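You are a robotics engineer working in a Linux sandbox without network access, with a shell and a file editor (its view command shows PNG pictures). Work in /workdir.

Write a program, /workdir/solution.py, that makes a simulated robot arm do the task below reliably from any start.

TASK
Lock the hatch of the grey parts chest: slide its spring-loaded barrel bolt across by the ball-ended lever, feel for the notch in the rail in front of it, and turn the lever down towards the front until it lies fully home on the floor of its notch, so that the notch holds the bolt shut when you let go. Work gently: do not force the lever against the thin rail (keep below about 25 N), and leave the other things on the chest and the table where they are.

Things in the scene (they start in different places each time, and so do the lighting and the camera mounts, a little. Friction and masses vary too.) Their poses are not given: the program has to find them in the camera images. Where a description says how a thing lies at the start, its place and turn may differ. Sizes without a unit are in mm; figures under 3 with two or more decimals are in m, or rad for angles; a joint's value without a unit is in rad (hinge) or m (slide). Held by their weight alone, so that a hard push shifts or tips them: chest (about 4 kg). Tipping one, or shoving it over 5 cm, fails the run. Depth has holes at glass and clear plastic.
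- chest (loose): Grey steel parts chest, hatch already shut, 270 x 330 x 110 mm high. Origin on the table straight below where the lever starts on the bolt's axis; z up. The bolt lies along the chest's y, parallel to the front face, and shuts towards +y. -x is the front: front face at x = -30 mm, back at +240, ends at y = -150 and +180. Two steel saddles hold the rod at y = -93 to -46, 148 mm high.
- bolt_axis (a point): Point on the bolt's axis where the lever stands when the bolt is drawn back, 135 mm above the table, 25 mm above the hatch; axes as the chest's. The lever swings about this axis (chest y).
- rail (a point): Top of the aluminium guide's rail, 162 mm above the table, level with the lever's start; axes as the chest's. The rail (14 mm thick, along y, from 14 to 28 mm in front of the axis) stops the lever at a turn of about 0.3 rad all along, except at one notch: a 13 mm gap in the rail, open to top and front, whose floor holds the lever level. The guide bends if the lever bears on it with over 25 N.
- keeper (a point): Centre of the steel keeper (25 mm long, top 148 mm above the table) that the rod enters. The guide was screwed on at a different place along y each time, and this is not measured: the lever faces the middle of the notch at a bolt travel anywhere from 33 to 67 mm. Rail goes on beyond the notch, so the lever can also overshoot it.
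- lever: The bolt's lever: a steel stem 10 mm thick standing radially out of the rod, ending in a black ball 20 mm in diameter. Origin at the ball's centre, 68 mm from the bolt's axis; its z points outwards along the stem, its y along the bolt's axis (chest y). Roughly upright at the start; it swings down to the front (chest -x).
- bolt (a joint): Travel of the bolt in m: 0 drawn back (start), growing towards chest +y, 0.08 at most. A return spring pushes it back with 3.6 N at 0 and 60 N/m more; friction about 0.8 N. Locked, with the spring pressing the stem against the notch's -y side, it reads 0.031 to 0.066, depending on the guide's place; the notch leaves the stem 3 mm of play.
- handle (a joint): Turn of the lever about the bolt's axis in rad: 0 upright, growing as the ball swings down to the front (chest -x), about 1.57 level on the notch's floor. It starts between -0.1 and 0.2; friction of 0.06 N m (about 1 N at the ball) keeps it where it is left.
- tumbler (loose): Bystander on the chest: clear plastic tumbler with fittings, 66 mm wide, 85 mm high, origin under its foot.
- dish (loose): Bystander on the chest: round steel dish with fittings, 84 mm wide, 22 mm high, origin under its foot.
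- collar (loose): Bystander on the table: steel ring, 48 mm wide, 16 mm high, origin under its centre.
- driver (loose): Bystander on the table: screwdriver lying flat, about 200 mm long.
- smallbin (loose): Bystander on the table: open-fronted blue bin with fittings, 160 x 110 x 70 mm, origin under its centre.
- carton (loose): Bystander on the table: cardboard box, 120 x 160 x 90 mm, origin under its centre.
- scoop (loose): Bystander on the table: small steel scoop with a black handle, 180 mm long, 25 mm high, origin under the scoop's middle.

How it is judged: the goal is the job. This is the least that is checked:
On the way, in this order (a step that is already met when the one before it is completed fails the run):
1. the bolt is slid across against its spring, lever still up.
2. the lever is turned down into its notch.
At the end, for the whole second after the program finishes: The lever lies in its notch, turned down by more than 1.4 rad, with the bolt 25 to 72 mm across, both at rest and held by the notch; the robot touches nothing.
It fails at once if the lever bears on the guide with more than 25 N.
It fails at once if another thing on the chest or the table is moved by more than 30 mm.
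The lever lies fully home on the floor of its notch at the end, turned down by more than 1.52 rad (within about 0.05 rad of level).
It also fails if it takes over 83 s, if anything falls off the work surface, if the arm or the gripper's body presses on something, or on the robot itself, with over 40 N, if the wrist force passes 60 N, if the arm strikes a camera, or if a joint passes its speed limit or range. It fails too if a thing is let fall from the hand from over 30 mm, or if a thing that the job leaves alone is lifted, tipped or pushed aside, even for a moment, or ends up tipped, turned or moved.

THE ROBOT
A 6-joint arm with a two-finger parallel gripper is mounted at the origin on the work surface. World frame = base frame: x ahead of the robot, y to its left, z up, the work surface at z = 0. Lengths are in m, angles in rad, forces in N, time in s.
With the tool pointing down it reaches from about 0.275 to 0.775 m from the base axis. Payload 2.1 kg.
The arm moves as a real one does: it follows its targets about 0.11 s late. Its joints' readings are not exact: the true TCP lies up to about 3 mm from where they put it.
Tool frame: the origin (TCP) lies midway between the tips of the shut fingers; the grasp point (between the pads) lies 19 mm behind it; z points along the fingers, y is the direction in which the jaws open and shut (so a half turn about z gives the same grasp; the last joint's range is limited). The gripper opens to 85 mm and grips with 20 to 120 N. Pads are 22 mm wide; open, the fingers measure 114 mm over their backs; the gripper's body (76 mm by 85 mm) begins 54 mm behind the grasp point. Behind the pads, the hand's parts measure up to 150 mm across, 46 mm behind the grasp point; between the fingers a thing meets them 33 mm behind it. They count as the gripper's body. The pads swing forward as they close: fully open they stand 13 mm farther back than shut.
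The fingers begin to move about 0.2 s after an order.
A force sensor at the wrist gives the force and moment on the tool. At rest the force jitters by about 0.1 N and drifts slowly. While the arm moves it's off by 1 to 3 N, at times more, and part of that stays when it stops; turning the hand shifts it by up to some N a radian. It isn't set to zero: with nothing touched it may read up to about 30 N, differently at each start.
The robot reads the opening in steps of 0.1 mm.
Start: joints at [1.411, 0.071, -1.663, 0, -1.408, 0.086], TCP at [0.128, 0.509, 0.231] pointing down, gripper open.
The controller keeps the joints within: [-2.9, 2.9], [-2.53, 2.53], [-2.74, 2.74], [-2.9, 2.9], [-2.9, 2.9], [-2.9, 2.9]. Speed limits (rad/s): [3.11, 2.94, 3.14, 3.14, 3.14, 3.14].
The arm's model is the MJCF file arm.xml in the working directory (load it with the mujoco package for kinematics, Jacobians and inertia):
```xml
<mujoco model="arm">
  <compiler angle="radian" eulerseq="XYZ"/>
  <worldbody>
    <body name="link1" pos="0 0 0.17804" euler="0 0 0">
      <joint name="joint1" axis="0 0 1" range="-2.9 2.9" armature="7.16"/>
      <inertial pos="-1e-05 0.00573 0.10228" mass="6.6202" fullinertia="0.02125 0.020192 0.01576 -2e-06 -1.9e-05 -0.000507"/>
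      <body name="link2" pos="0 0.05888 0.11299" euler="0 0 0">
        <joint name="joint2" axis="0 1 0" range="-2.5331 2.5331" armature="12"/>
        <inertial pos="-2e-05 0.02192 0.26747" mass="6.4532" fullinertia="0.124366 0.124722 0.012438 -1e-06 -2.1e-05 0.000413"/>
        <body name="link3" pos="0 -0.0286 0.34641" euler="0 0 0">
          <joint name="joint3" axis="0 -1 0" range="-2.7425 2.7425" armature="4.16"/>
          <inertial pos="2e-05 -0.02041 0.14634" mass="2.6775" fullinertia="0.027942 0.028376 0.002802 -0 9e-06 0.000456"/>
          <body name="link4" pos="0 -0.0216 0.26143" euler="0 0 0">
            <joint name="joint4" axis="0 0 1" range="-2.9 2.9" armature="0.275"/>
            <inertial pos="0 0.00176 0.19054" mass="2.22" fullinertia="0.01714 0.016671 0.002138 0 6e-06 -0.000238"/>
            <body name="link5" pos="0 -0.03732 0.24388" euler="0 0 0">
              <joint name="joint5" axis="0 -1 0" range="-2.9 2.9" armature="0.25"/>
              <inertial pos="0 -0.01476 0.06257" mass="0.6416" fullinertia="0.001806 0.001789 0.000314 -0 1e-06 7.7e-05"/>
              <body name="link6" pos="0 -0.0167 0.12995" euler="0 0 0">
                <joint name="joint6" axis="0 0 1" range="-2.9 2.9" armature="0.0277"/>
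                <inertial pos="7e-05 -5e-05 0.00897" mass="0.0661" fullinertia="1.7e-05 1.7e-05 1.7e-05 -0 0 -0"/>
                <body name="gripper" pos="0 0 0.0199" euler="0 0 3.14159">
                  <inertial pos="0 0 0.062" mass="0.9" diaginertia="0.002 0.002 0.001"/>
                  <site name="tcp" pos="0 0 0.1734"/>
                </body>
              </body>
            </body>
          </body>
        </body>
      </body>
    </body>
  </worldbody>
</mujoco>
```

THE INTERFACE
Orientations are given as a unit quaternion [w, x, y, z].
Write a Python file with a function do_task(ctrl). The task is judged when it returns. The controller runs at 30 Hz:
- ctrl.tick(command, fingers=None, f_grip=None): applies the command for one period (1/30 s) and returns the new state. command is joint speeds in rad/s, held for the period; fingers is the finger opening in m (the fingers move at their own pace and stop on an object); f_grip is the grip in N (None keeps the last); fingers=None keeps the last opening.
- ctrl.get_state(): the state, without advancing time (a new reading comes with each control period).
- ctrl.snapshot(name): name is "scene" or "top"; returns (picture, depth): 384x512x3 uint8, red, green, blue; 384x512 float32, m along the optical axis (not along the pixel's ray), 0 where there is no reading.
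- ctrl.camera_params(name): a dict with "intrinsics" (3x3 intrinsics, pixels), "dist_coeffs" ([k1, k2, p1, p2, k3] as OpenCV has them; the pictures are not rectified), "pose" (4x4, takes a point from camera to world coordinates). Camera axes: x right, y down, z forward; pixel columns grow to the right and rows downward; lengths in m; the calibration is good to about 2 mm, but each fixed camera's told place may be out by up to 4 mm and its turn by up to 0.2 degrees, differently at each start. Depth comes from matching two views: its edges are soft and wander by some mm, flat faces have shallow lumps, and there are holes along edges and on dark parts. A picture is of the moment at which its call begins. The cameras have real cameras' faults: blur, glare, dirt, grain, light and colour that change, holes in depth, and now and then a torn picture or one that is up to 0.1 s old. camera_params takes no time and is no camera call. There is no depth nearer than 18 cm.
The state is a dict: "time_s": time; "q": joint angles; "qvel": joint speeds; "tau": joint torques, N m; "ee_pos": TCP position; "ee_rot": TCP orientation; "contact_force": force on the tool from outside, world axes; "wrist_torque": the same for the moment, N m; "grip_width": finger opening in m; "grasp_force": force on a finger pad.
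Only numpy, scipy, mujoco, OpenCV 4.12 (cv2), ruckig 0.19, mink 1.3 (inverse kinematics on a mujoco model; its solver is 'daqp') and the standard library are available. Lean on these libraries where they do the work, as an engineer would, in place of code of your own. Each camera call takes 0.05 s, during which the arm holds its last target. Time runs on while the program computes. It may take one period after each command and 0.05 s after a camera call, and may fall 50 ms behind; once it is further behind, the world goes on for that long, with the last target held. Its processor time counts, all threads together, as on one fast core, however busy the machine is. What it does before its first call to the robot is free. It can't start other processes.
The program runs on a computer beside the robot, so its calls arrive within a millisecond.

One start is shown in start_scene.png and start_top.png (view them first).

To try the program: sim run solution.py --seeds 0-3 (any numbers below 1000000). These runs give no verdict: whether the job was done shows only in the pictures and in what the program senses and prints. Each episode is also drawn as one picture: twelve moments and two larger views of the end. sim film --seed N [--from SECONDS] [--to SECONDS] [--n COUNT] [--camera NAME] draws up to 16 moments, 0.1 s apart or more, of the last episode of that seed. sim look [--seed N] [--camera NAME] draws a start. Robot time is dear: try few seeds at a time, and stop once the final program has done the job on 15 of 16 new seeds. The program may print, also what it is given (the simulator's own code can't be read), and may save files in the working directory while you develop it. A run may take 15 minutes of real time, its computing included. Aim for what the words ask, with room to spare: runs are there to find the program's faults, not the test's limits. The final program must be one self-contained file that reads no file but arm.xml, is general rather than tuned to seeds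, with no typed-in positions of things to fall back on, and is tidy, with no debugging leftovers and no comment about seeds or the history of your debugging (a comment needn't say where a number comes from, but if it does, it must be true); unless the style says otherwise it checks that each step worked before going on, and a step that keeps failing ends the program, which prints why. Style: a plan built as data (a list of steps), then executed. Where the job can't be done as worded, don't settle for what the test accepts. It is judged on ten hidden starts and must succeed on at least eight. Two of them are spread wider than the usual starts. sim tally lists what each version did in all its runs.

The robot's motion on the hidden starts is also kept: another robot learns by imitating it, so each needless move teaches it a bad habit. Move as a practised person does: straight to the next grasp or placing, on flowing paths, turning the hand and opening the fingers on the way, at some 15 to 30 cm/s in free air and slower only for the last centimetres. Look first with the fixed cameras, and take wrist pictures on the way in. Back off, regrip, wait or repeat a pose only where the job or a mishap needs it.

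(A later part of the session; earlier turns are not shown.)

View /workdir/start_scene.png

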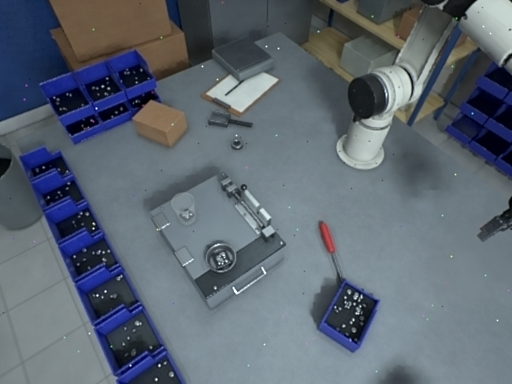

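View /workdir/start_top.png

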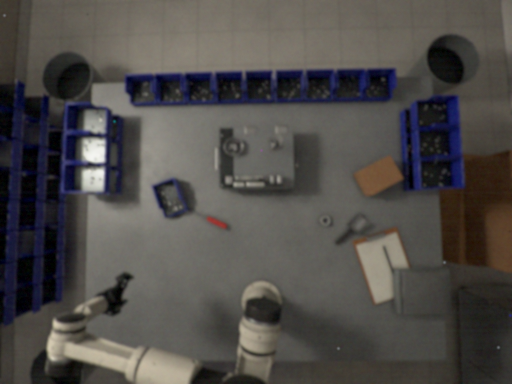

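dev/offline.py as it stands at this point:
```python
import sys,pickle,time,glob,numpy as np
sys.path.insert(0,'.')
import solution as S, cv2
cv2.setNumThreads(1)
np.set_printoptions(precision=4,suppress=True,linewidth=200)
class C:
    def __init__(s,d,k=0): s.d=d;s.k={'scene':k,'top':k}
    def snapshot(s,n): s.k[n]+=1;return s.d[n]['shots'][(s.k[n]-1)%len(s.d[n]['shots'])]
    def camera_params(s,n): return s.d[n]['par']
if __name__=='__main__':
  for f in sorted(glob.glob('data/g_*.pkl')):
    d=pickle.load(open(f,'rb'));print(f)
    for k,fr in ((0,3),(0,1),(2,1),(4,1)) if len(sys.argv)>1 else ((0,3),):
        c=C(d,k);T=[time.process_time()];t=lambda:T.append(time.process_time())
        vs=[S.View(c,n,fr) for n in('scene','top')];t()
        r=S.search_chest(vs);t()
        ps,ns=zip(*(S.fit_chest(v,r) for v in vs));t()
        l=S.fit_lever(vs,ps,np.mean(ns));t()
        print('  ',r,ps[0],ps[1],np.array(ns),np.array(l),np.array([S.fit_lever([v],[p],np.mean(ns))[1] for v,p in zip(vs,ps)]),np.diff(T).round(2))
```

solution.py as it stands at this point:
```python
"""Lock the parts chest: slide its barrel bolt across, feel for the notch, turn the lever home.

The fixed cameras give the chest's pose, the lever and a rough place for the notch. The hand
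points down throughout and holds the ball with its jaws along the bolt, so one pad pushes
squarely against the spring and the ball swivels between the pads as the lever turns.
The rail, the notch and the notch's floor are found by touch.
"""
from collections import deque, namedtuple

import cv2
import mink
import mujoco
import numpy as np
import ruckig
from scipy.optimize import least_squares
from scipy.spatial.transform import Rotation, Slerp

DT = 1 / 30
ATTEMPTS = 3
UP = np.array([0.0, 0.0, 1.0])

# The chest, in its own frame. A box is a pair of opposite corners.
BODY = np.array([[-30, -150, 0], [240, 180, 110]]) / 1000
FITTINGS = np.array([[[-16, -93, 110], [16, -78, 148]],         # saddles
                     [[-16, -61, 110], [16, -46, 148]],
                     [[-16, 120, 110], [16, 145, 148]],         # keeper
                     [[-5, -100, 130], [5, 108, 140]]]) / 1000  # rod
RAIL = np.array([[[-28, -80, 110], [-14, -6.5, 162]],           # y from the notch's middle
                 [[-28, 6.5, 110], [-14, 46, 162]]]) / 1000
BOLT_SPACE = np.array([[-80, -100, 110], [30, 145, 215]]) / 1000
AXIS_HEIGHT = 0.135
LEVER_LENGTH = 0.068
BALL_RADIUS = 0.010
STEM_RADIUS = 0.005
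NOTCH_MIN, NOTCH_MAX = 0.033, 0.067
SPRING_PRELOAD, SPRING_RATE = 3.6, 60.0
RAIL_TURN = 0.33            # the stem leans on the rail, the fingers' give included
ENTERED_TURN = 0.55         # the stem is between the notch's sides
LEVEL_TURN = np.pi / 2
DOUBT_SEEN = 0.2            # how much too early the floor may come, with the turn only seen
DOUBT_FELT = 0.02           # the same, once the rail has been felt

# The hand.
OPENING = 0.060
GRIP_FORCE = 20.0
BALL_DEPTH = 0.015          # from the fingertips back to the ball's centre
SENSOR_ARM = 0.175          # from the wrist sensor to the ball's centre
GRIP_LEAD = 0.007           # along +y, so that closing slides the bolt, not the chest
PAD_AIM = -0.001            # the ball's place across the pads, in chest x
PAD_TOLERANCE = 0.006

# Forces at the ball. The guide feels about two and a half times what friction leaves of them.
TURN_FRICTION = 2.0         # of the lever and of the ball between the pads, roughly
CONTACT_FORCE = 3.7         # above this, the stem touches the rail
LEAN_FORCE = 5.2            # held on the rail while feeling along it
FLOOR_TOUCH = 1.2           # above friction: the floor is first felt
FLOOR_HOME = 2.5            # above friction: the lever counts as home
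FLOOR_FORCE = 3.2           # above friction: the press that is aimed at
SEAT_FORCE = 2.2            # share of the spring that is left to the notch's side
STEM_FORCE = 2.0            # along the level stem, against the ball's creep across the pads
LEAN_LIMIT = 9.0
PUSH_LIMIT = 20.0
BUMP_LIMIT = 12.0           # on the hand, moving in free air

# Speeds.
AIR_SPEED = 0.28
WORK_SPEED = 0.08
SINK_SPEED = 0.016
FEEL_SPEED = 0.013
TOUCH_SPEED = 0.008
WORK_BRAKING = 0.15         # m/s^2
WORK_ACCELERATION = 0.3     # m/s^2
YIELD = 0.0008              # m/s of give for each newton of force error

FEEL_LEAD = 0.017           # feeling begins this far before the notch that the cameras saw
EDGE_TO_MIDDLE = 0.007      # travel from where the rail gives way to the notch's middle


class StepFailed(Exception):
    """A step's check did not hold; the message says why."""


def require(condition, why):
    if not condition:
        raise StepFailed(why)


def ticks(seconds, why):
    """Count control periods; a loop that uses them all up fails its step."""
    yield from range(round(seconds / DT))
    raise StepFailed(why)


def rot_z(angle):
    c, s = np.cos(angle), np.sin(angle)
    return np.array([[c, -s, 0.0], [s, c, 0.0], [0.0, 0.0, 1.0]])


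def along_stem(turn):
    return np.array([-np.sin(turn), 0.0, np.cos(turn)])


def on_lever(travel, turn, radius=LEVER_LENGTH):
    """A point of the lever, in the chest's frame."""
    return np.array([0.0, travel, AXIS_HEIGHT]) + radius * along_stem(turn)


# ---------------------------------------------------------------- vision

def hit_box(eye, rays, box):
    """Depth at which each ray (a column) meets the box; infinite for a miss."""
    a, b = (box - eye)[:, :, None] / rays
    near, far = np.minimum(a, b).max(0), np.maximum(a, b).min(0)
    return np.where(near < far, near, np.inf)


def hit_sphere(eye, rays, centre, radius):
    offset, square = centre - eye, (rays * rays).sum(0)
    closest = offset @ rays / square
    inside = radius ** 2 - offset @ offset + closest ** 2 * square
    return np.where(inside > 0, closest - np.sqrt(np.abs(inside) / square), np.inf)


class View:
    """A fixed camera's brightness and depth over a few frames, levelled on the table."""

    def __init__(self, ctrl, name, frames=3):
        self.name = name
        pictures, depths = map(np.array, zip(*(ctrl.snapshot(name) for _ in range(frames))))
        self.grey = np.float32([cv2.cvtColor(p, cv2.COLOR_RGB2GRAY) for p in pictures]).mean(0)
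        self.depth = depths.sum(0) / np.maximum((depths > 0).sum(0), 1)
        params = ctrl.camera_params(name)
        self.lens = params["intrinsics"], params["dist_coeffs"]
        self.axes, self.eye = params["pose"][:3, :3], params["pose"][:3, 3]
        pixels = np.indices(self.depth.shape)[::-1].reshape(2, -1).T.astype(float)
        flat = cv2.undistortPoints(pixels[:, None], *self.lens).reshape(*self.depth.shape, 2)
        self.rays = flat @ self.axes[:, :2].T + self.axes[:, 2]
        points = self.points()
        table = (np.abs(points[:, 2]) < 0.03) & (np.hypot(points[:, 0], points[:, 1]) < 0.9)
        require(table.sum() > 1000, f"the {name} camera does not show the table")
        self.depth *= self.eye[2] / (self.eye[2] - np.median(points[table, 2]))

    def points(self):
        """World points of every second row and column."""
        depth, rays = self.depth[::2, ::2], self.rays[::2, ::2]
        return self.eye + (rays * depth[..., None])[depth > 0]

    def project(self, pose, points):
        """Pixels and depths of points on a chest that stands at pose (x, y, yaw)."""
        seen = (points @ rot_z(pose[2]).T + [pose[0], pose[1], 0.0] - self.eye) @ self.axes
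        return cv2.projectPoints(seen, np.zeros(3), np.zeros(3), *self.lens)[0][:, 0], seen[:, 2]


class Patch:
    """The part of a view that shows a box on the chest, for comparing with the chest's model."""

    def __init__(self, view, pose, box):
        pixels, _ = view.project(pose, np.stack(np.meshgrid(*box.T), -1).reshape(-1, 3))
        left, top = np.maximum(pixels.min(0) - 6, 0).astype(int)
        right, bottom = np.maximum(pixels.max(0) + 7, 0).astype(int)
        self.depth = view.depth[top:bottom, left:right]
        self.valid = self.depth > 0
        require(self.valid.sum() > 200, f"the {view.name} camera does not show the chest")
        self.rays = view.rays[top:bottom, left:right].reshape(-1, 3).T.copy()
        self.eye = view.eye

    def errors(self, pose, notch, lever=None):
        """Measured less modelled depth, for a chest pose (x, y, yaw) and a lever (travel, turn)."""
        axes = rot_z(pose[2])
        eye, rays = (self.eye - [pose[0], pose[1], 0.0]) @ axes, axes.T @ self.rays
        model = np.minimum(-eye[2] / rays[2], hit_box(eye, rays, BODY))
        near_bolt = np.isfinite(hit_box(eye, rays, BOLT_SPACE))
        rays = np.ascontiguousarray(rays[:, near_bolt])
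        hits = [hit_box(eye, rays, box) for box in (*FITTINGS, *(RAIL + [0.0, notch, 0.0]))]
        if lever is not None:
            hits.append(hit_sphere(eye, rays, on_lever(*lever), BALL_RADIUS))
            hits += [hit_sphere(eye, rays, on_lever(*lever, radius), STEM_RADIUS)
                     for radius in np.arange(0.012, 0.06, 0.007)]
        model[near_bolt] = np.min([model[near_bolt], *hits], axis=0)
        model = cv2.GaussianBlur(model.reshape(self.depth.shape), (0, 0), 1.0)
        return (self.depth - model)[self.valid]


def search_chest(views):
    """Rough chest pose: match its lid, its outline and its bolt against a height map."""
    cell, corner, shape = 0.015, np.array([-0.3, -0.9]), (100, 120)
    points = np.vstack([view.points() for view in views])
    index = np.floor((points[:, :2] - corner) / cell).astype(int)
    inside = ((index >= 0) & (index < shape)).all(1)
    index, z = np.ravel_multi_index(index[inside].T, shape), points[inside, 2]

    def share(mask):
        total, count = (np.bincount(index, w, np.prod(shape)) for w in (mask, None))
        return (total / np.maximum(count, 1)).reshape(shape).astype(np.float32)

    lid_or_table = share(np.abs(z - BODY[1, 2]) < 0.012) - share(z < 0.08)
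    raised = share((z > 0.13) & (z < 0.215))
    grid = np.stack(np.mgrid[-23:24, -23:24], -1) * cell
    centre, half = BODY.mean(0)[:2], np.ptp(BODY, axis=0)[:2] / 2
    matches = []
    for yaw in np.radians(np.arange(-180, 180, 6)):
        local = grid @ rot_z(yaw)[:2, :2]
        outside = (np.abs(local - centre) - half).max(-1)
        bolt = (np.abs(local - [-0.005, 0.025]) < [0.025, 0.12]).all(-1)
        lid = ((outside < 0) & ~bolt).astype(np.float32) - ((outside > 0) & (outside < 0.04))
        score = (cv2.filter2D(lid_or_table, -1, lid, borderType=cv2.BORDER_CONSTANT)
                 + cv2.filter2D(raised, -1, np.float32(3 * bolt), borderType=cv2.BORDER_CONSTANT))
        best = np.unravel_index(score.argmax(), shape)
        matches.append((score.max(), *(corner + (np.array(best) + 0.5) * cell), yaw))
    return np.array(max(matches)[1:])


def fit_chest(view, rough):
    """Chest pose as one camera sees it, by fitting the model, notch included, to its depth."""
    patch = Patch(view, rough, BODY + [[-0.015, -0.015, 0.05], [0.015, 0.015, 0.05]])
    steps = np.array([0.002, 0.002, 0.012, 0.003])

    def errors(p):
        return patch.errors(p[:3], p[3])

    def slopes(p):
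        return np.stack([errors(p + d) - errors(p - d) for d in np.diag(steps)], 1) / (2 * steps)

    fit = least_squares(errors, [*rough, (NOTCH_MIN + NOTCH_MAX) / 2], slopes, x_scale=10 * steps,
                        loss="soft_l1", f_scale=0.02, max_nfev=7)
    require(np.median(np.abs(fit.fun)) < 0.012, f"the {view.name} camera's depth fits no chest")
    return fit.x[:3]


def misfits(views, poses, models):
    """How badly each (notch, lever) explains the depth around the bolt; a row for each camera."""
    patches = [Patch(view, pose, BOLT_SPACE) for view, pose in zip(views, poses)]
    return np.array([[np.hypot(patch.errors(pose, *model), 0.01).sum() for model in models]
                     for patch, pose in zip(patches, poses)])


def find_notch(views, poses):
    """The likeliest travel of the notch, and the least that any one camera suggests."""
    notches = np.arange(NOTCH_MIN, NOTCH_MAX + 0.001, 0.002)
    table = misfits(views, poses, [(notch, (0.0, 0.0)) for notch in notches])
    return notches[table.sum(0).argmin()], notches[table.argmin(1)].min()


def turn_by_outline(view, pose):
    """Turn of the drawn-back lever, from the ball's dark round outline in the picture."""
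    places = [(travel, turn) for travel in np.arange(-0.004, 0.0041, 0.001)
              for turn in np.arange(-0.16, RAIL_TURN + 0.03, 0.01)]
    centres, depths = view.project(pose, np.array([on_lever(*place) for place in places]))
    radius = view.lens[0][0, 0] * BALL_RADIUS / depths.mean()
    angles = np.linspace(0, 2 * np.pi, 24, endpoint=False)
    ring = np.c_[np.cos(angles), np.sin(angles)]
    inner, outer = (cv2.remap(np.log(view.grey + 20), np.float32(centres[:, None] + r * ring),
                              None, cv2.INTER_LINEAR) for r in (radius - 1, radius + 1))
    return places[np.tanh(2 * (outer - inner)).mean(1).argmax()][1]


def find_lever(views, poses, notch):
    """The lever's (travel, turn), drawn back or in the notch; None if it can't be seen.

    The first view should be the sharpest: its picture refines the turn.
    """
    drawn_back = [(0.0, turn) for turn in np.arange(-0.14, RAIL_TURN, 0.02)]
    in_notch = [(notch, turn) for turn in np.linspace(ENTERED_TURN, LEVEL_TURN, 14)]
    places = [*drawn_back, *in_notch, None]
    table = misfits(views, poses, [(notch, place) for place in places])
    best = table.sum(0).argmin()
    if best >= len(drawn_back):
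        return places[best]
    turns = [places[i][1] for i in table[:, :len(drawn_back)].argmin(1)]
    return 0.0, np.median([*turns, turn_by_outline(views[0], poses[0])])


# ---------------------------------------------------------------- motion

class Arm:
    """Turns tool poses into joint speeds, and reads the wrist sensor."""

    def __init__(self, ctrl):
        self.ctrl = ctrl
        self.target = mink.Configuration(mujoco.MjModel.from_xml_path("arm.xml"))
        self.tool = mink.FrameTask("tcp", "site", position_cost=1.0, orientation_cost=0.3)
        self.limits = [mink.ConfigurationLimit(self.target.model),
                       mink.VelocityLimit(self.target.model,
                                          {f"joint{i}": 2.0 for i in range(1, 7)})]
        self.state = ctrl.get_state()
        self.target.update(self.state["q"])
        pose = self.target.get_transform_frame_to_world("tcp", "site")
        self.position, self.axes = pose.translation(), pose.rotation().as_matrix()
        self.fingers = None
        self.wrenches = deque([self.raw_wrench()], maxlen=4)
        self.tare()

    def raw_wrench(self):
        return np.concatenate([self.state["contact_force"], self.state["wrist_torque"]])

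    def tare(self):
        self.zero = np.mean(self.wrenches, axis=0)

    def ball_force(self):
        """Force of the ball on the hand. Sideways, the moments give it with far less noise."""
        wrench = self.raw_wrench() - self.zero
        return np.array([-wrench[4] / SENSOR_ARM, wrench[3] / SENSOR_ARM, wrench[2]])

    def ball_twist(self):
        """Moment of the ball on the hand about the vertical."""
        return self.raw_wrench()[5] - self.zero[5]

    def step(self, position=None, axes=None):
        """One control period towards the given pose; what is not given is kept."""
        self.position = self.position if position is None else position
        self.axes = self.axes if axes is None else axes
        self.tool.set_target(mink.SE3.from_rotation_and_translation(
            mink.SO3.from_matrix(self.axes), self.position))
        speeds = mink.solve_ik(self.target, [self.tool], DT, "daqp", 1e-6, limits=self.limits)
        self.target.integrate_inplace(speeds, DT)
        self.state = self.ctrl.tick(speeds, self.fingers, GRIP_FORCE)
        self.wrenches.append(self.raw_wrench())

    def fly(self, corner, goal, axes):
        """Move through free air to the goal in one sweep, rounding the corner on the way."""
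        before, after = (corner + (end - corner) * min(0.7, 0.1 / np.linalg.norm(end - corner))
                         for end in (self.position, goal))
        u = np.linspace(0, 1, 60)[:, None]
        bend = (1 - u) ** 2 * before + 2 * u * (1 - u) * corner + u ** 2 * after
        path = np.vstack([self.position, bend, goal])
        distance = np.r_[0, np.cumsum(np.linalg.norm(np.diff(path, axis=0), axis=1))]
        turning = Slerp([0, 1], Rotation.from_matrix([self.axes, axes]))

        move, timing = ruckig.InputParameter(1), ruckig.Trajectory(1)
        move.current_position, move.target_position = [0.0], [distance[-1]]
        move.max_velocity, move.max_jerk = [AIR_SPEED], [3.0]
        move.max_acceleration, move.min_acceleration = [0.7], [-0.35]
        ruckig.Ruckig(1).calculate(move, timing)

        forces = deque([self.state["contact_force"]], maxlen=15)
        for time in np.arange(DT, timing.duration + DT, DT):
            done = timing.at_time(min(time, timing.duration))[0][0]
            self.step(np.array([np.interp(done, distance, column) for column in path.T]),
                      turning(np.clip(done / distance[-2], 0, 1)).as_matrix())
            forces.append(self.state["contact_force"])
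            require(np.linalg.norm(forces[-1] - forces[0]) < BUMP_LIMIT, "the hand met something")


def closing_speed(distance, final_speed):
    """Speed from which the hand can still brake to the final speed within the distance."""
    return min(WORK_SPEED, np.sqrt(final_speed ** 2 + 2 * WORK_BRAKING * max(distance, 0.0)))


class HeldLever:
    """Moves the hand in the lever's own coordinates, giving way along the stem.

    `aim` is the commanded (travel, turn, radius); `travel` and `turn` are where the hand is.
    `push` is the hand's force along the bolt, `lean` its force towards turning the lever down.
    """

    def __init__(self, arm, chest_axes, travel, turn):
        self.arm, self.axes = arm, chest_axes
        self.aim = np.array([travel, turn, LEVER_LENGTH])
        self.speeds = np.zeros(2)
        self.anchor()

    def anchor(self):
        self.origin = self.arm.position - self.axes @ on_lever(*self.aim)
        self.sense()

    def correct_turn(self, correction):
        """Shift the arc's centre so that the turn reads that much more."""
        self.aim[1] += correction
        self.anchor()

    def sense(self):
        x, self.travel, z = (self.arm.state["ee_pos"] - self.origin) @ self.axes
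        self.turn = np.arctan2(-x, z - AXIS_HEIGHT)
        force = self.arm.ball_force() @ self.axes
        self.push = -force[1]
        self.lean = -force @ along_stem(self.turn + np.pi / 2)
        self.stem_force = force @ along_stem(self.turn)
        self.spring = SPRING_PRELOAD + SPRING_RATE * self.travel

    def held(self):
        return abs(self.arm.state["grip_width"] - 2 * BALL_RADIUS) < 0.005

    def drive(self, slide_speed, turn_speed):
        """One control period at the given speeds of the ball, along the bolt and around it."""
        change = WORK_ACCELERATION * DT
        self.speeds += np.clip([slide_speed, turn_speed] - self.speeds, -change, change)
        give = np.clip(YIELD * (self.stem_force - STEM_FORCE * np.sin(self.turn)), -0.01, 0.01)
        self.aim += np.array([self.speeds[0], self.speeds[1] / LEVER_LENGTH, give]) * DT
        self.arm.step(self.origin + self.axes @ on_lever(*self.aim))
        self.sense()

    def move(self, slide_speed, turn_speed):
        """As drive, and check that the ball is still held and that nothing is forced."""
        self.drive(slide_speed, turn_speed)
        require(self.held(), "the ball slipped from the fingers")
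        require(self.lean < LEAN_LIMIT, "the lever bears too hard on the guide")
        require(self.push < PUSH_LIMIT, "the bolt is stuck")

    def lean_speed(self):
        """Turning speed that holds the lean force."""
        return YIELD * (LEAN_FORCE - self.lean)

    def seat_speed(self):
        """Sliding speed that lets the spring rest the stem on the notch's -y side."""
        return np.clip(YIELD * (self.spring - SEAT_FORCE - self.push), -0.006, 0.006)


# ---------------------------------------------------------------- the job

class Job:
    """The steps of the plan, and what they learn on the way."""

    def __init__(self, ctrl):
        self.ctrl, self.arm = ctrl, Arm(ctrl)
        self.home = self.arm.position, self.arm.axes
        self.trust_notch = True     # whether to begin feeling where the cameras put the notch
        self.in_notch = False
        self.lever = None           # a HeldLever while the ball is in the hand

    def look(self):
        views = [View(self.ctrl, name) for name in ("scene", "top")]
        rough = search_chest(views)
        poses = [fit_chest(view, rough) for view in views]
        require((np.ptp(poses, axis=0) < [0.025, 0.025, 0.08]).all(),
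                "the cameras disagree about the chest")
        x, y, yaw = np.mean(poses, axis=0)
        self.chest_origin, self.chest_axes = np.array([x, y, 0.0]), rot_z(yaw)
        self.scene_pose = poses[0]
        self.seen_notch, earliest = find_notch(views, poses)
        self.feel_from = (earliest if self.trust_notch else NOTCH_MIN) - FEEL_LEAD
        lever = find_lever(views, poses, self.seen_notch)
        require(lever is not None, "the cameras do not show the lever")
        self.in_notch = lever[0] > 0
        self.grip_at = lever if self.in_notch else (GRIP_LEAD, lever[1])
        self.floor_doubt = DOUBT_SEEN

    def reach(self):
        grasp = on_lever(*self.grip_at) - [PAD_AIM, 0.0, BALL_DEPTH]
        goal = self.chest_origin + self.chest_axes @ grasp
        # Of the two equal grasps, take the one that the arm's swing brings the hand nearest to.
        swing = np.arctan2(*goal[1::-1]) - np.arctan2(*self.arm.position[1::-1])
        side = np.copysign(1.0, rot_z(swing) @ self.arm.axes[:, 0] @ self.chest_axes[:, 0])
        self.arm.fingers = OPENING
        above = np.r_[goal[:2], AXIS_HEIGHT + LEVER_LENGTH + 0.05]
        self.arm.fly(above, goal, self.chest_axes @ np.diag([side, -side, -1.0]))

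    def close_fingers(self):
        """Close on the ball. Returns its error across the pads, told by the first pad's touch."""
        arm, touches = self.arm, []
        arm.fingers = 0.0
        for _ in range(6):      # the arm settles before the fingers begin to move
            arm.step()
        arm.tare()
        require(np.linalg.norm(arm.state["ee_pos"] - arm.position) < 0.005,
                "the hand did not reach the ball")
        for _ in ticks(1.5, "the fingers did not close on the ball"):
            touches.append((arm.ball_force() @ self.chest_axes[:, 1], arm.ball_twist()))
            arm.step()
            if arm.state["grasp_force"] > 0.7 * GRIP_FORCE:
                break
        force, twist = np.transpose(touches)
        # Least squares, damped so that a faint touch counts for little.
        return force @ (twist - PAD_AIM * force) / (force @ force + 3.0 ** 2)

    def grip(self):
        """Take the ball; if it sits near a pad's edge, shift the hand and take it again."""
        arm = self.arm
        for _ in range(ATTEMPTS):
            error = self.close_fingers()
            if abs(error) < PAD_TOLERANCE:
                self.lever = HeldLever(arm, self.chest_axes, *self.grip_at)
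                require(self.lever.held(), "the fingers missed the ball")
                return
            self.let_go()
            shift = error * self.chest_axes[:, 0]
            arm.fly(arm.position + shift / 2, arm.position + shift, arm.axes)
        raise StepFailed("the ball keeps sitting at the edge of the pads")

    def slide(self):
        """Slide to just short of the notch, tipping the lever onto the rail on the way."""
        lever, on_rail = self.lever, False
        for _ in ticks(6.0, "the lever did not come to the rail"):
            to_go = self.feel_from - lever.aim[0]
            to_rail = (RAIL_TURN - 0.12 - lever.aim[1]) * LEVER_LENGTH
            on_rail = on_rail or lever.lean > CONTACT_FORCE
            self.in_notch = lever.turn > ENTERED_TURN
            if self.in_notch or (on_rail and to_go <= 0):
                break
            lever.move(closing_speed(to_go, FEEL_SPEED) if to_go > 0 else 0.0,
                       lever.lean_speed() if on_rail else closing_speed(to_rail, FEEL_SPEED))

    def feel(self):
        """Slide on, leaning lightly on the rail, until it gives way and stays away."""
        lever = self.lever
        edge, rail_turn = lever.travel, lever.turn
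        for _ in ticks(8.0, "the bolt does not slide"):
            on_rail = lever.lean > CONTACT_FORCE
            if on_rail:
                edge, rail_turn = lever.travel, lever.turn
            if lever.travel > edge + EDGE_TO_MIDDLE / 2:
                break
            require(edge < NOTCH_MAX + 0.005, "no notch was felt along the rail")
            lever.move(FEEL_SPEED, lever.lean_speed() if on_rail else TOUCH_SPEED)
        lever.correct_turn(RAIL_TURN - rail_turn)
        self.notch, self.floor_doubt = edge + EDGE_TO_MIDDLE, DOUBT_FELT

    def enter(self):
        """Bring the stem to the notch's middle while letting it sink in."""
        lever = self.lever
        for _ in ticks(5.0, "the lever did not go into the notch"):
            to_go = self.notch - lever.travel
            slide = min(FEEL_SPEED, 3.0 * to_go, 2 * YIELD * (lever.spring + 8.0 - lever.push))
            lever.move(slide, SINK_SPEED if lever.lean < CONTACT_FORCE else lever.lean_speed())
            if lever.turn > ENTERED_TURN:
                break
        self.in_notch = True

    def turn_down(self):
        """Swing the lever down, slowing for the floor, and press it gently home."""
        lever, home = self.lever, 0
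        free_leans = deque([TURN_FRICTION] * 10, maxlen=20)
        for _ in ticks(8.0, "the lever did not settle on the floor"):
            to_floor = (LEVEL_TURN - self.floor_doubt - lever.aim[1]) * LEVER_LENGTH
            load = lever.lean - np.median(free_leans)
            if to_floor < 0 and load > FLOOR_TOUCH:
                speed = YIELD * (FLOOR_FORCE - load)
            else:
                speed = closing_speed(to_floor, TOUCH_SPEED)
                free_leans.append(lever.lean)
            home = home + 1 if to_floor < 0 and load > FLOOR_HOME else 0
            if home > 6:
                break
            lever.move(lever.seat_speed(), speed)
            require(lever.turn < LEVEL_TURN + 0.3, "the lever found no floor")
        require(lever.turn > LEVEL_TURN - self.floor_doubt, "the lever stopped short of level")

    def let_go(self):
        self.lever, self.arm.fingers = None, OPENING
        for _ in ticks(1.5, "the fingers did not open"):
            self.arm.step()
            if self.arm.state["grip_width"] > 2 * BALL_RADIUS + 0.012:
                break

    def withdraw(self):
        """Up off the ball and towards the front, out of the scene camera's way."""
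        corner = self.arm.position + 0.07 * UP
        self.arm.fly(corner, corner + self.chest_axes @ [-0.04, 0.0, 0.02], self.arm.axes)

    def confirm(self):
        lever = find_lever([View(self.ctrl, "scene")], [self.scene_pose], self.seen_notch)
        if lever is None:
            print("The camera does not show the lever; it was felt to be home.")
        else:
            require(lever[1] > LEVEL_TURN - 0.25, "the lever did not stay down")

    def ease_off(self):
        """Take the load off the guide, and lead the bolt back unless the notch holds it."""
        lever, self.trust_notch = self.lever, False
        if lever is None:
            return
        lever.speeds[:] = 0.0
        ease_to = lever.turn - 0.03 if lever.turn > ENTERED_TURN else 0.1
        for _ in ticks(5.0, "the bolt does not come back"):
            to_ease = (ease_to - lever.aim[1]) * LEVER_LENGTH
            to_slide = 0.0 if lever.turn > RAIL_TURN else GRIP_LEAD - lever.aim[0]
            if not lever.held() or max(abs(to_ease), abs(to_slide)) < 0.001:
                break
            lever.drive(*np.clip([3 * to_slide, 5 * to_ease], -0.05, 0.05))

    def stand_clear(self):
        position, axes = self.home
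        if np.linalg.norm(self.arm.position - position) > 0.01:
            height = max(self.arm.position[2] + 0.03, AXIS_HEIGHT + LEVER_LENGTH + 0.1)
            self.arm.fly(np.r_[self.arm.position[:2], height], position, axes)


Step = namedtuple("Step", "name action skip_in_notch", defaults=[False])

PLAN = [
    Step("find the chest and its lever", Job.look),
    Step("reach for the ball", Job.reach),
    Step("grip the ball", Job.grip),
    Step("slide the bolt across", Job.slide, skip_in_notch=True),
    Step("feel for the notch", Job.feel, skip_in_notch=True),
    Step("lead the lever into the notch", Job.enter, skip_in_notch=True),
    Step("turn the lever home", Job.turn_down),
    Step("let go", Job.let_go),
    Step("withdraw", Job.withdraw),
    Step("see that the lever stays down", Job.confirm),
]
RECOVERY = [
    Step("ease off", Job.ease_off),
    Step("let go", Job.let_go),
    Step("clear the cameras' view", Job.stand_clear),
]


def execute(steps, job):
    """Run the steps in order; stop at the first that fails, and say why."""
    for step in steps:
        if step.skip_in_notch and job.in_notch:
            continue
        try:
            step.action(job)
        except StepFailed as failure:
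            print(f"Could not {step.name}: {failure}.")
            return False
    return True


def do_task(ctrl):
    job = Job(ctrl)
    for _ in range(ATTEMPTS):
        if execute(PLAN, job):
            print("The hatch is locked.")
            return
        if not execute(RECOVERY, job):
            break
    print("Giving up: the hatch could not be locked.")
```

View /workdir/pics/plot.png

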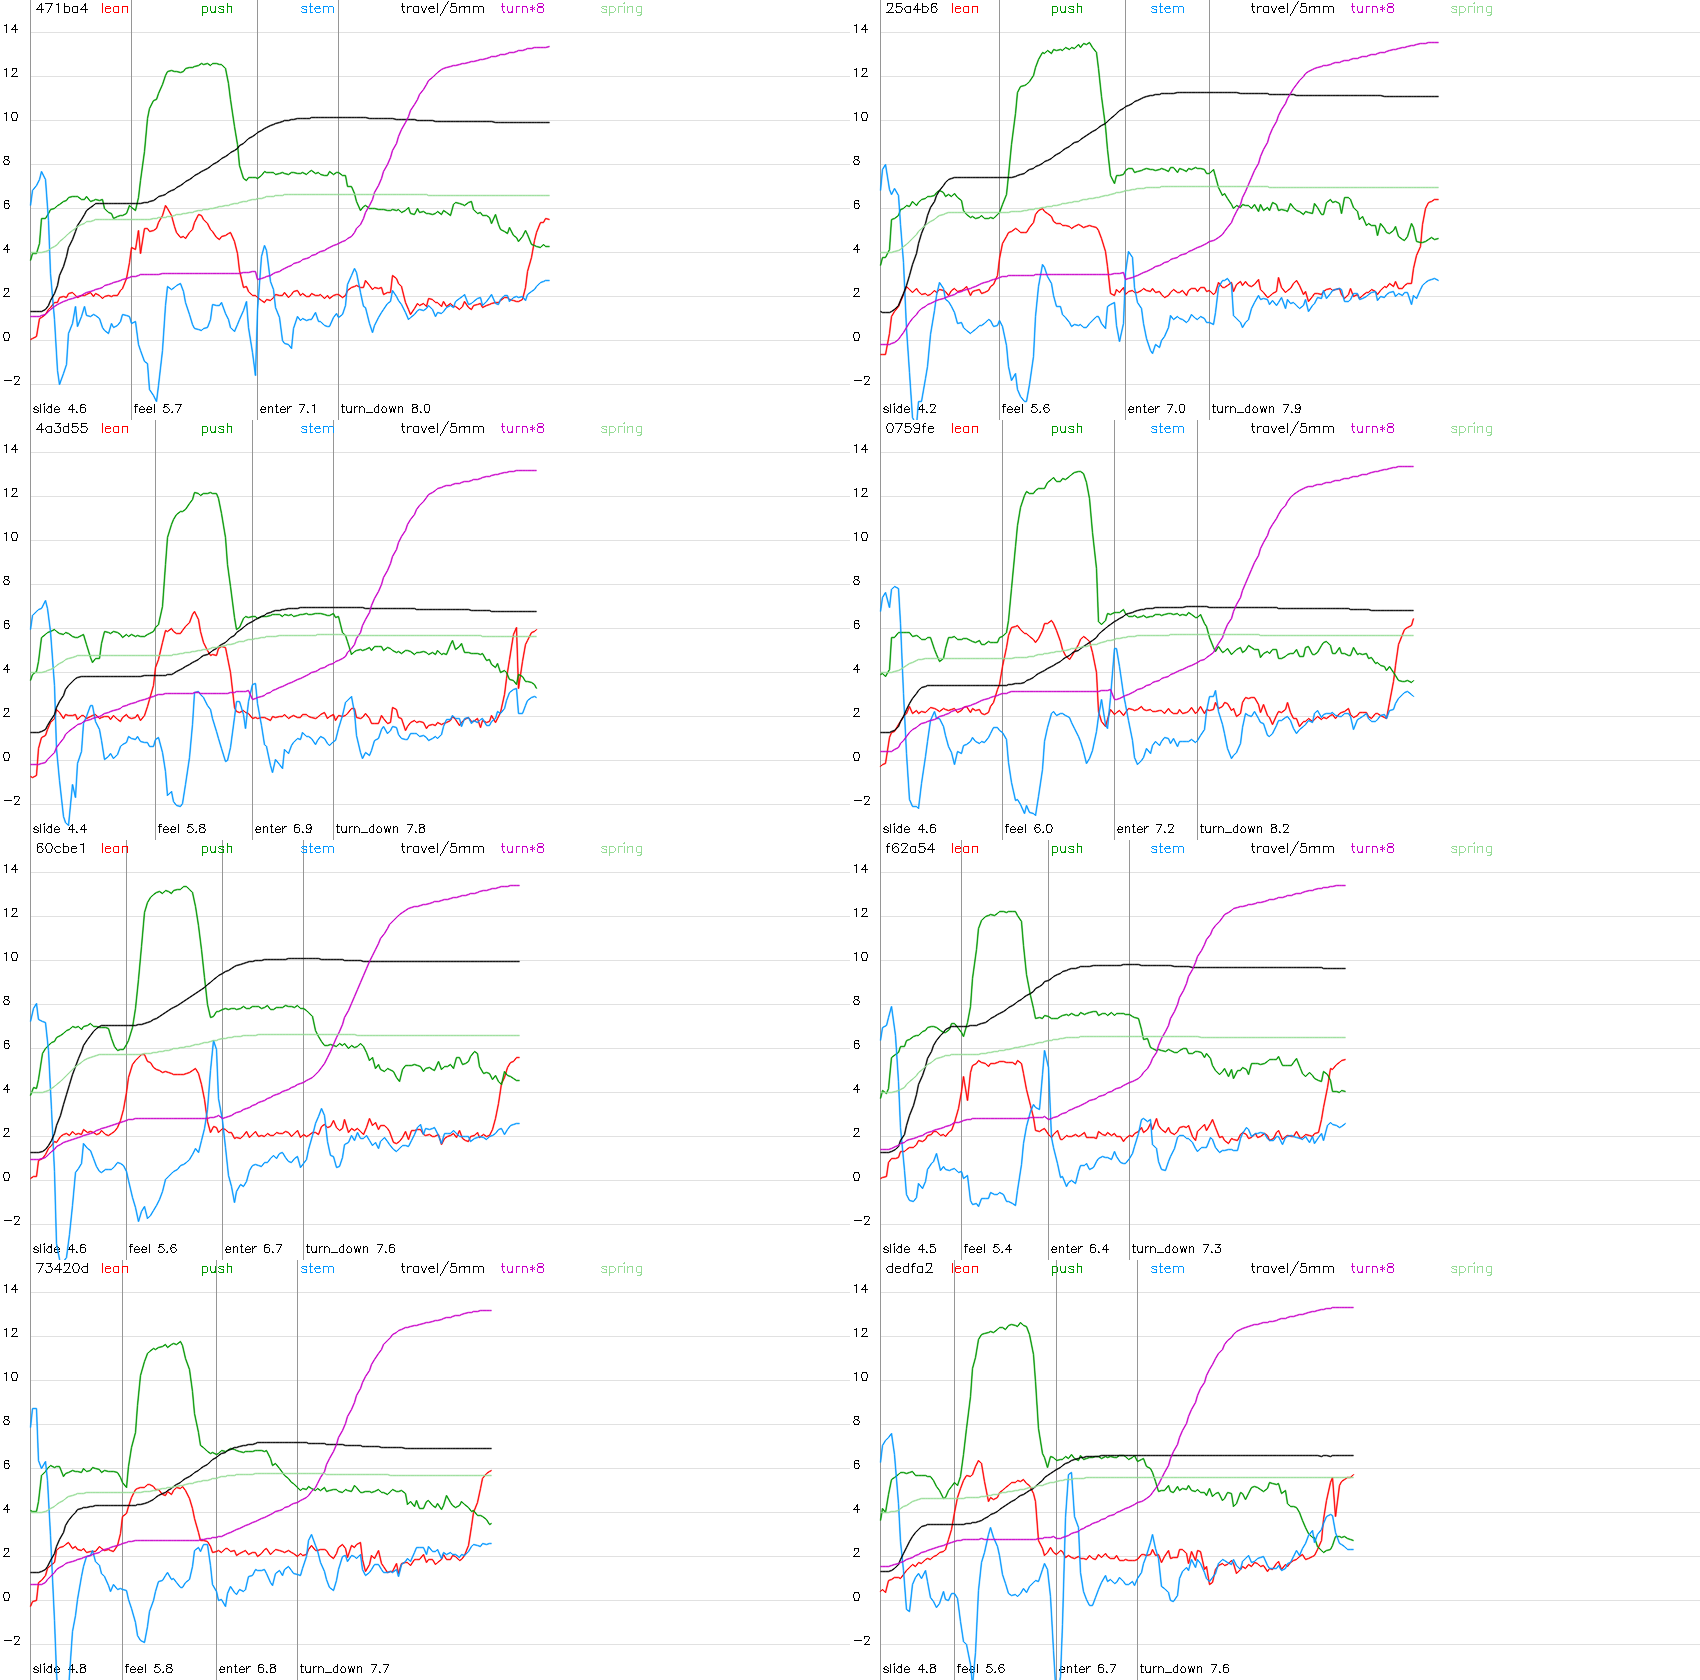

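```bash
cd /workdir; cat > dev/margins.py <<'E'
import sys,pickle,numpy as np,glob,inspect
sys.path.insert(0,'.');sys.path.insert(0,'dev')
import solution as S
from offline import C
src=inspect.getsource(S.search_chest).replace("return np.array(max(matches)[1:])","return np.array(matches)").replace("search_chest","allm");exec(src,S.__dict__)
for f in sorted(glob.glob('data/s_*.pkl')):
    d=pickle.load(open(f,'rb'));c=C(d);vs=[S.View(c,n) for n in('scene','top')]
    m=S.allm(vs);b=m[m[:,0].argmax()];oth=m[abs((m[:,3]-b[3]+np.pi)%(2*np.pi)-np.pi)>.6,0].max()
    ps=[S.fit_chest(v,b[1:]) for v in vs];n,e=S.find_notch(vs,ps)
    db=[(0.,t) for t in np.arange(-.14,.33,.02)];inn=[(n,t) for t in np.linspace(.55,1.571,14)]
    T=S.misfits(vs,ps,[(n,p) for p in db+inn+[None]]);t=T.sum(0)
    v=S.View(C(d,len(d['scene']['shots'])-3),'scene');pe=S.fit_chest(v,ps[0]);le=S.find_lever([v],[ps[0]],n)
    print(f[7:13],f"score {b[0]:.0f}/{oth:.0f}",'cams',((ps[0]-ps[1])*1e3).round(0),f"lever none+{t[-1]-t.min():.1f} notch+{t[len(db):-1].min()-t.min():.1f}",np.array([db[i][1] for i in T[:,:len(db)].argmin(1)]+[S.turn_by_outline(vs[0],ps[0])]).round(2),'moved',((pe-ps[0])*1e3).round(1),'end',np.round(le[1],2))
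E
python3 dev/margins.py
```

```bash
cd /workdir; sim film --seed 17 --from 3.2 --to 12.9 --n 12
```

```text
0759fe score 562/465 cams [-5. -2.  1.] lever none+3.2 notch+11.5 [0.02 0.06 0.05] moved [ 0.  -0.2  1.3] end 1.57
25a4b6 score 569/465 cams [ 2.  1. -2.] lever none+4.9 notch+13.6 [-0.04  0.   -0.02] moved [ 0.4  0.1 -0.5] end 1.49
37ea07 score 570/465 cams [-6.  7.  7.] lever none+3.3 notch+13.5 [0.04 0.12 0.1 ] moved [0.2 0.1 2.6] end 1.57
471ba4 score 571/468 cams [2. 2. 9.] lever none+4.4 notch+14.2 [0.14 0.14 0.15] moved [ 0.1  0.2 -1. ] end 1.57
4a3d55 score 592/482 cams [ 1. -1. 12.] lever none+3.2 notch+12.6 [ 0.04 -0.02 -0.04] moved [ 0.  -0.1  0.6] end 1.57
4fcf5d score 583/472 cams [ 4. -4.  1.] lever none+3.2 notch+13.9 [0.16 0.16 0.14] moved [ 0.5 -0.   2.1] end 1.49
60cbe1 score 576/478 cams [ 2.  2. -4.] lever none+7.5 notch+17.5 [0.12 0.1  0.14] moved [-0.2  0.1 -0.6] end 1.49
73420d score 580/477 cams [  3.  11. -13.] lever none+4.0 notch+13.5 [0.06 0.1  0.09] moved [ 0.3 -0.8 10.1] end 1.49
ab6936 score 585/472 cams [ 2. -3. 13.] lever none+4.1 notch+14.6 [0.22 0.18 0.22] moved [ 0.1  0.1 -0.8] end 1.49
ac1abd score 582/463 cams [-0.  4. -2.] lever none+4.6 notch+13.4 [0.06 0.08 0.08] moved [-0.2 -0.4  0.7] end 1.57
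d497a4 score 568/459 cams [ 1.  0. 14.] lever none+3.6 notch+8.8 [0.1  0.14 0.15] moved [-0.   0.2 -1.2] end 1.57
d9dc53 score 575/470 cams [-9. -3.  4.] lever none+3.6 notch+12.4 [ 0.   -0.08 -0.06] moved [-0.5  1.  -1.9] end 1.57
dedfa2 score 556/440 cams [10. -3. -3.] lever none+3.6 notch+8.7 [0.2  0.14 0.21] moved [ 0.1  0.5 -3.5] end 1.57
f62a54 score 566/469 cams [ 0. -0. -1.] lever none+6.4 notch+16.9 [0.18 0.16 0.2 ] moved [ 0.1 -0.4  2.2] end 1.34
```

```text
picture: /workdir/pics/part_0_17.png
```

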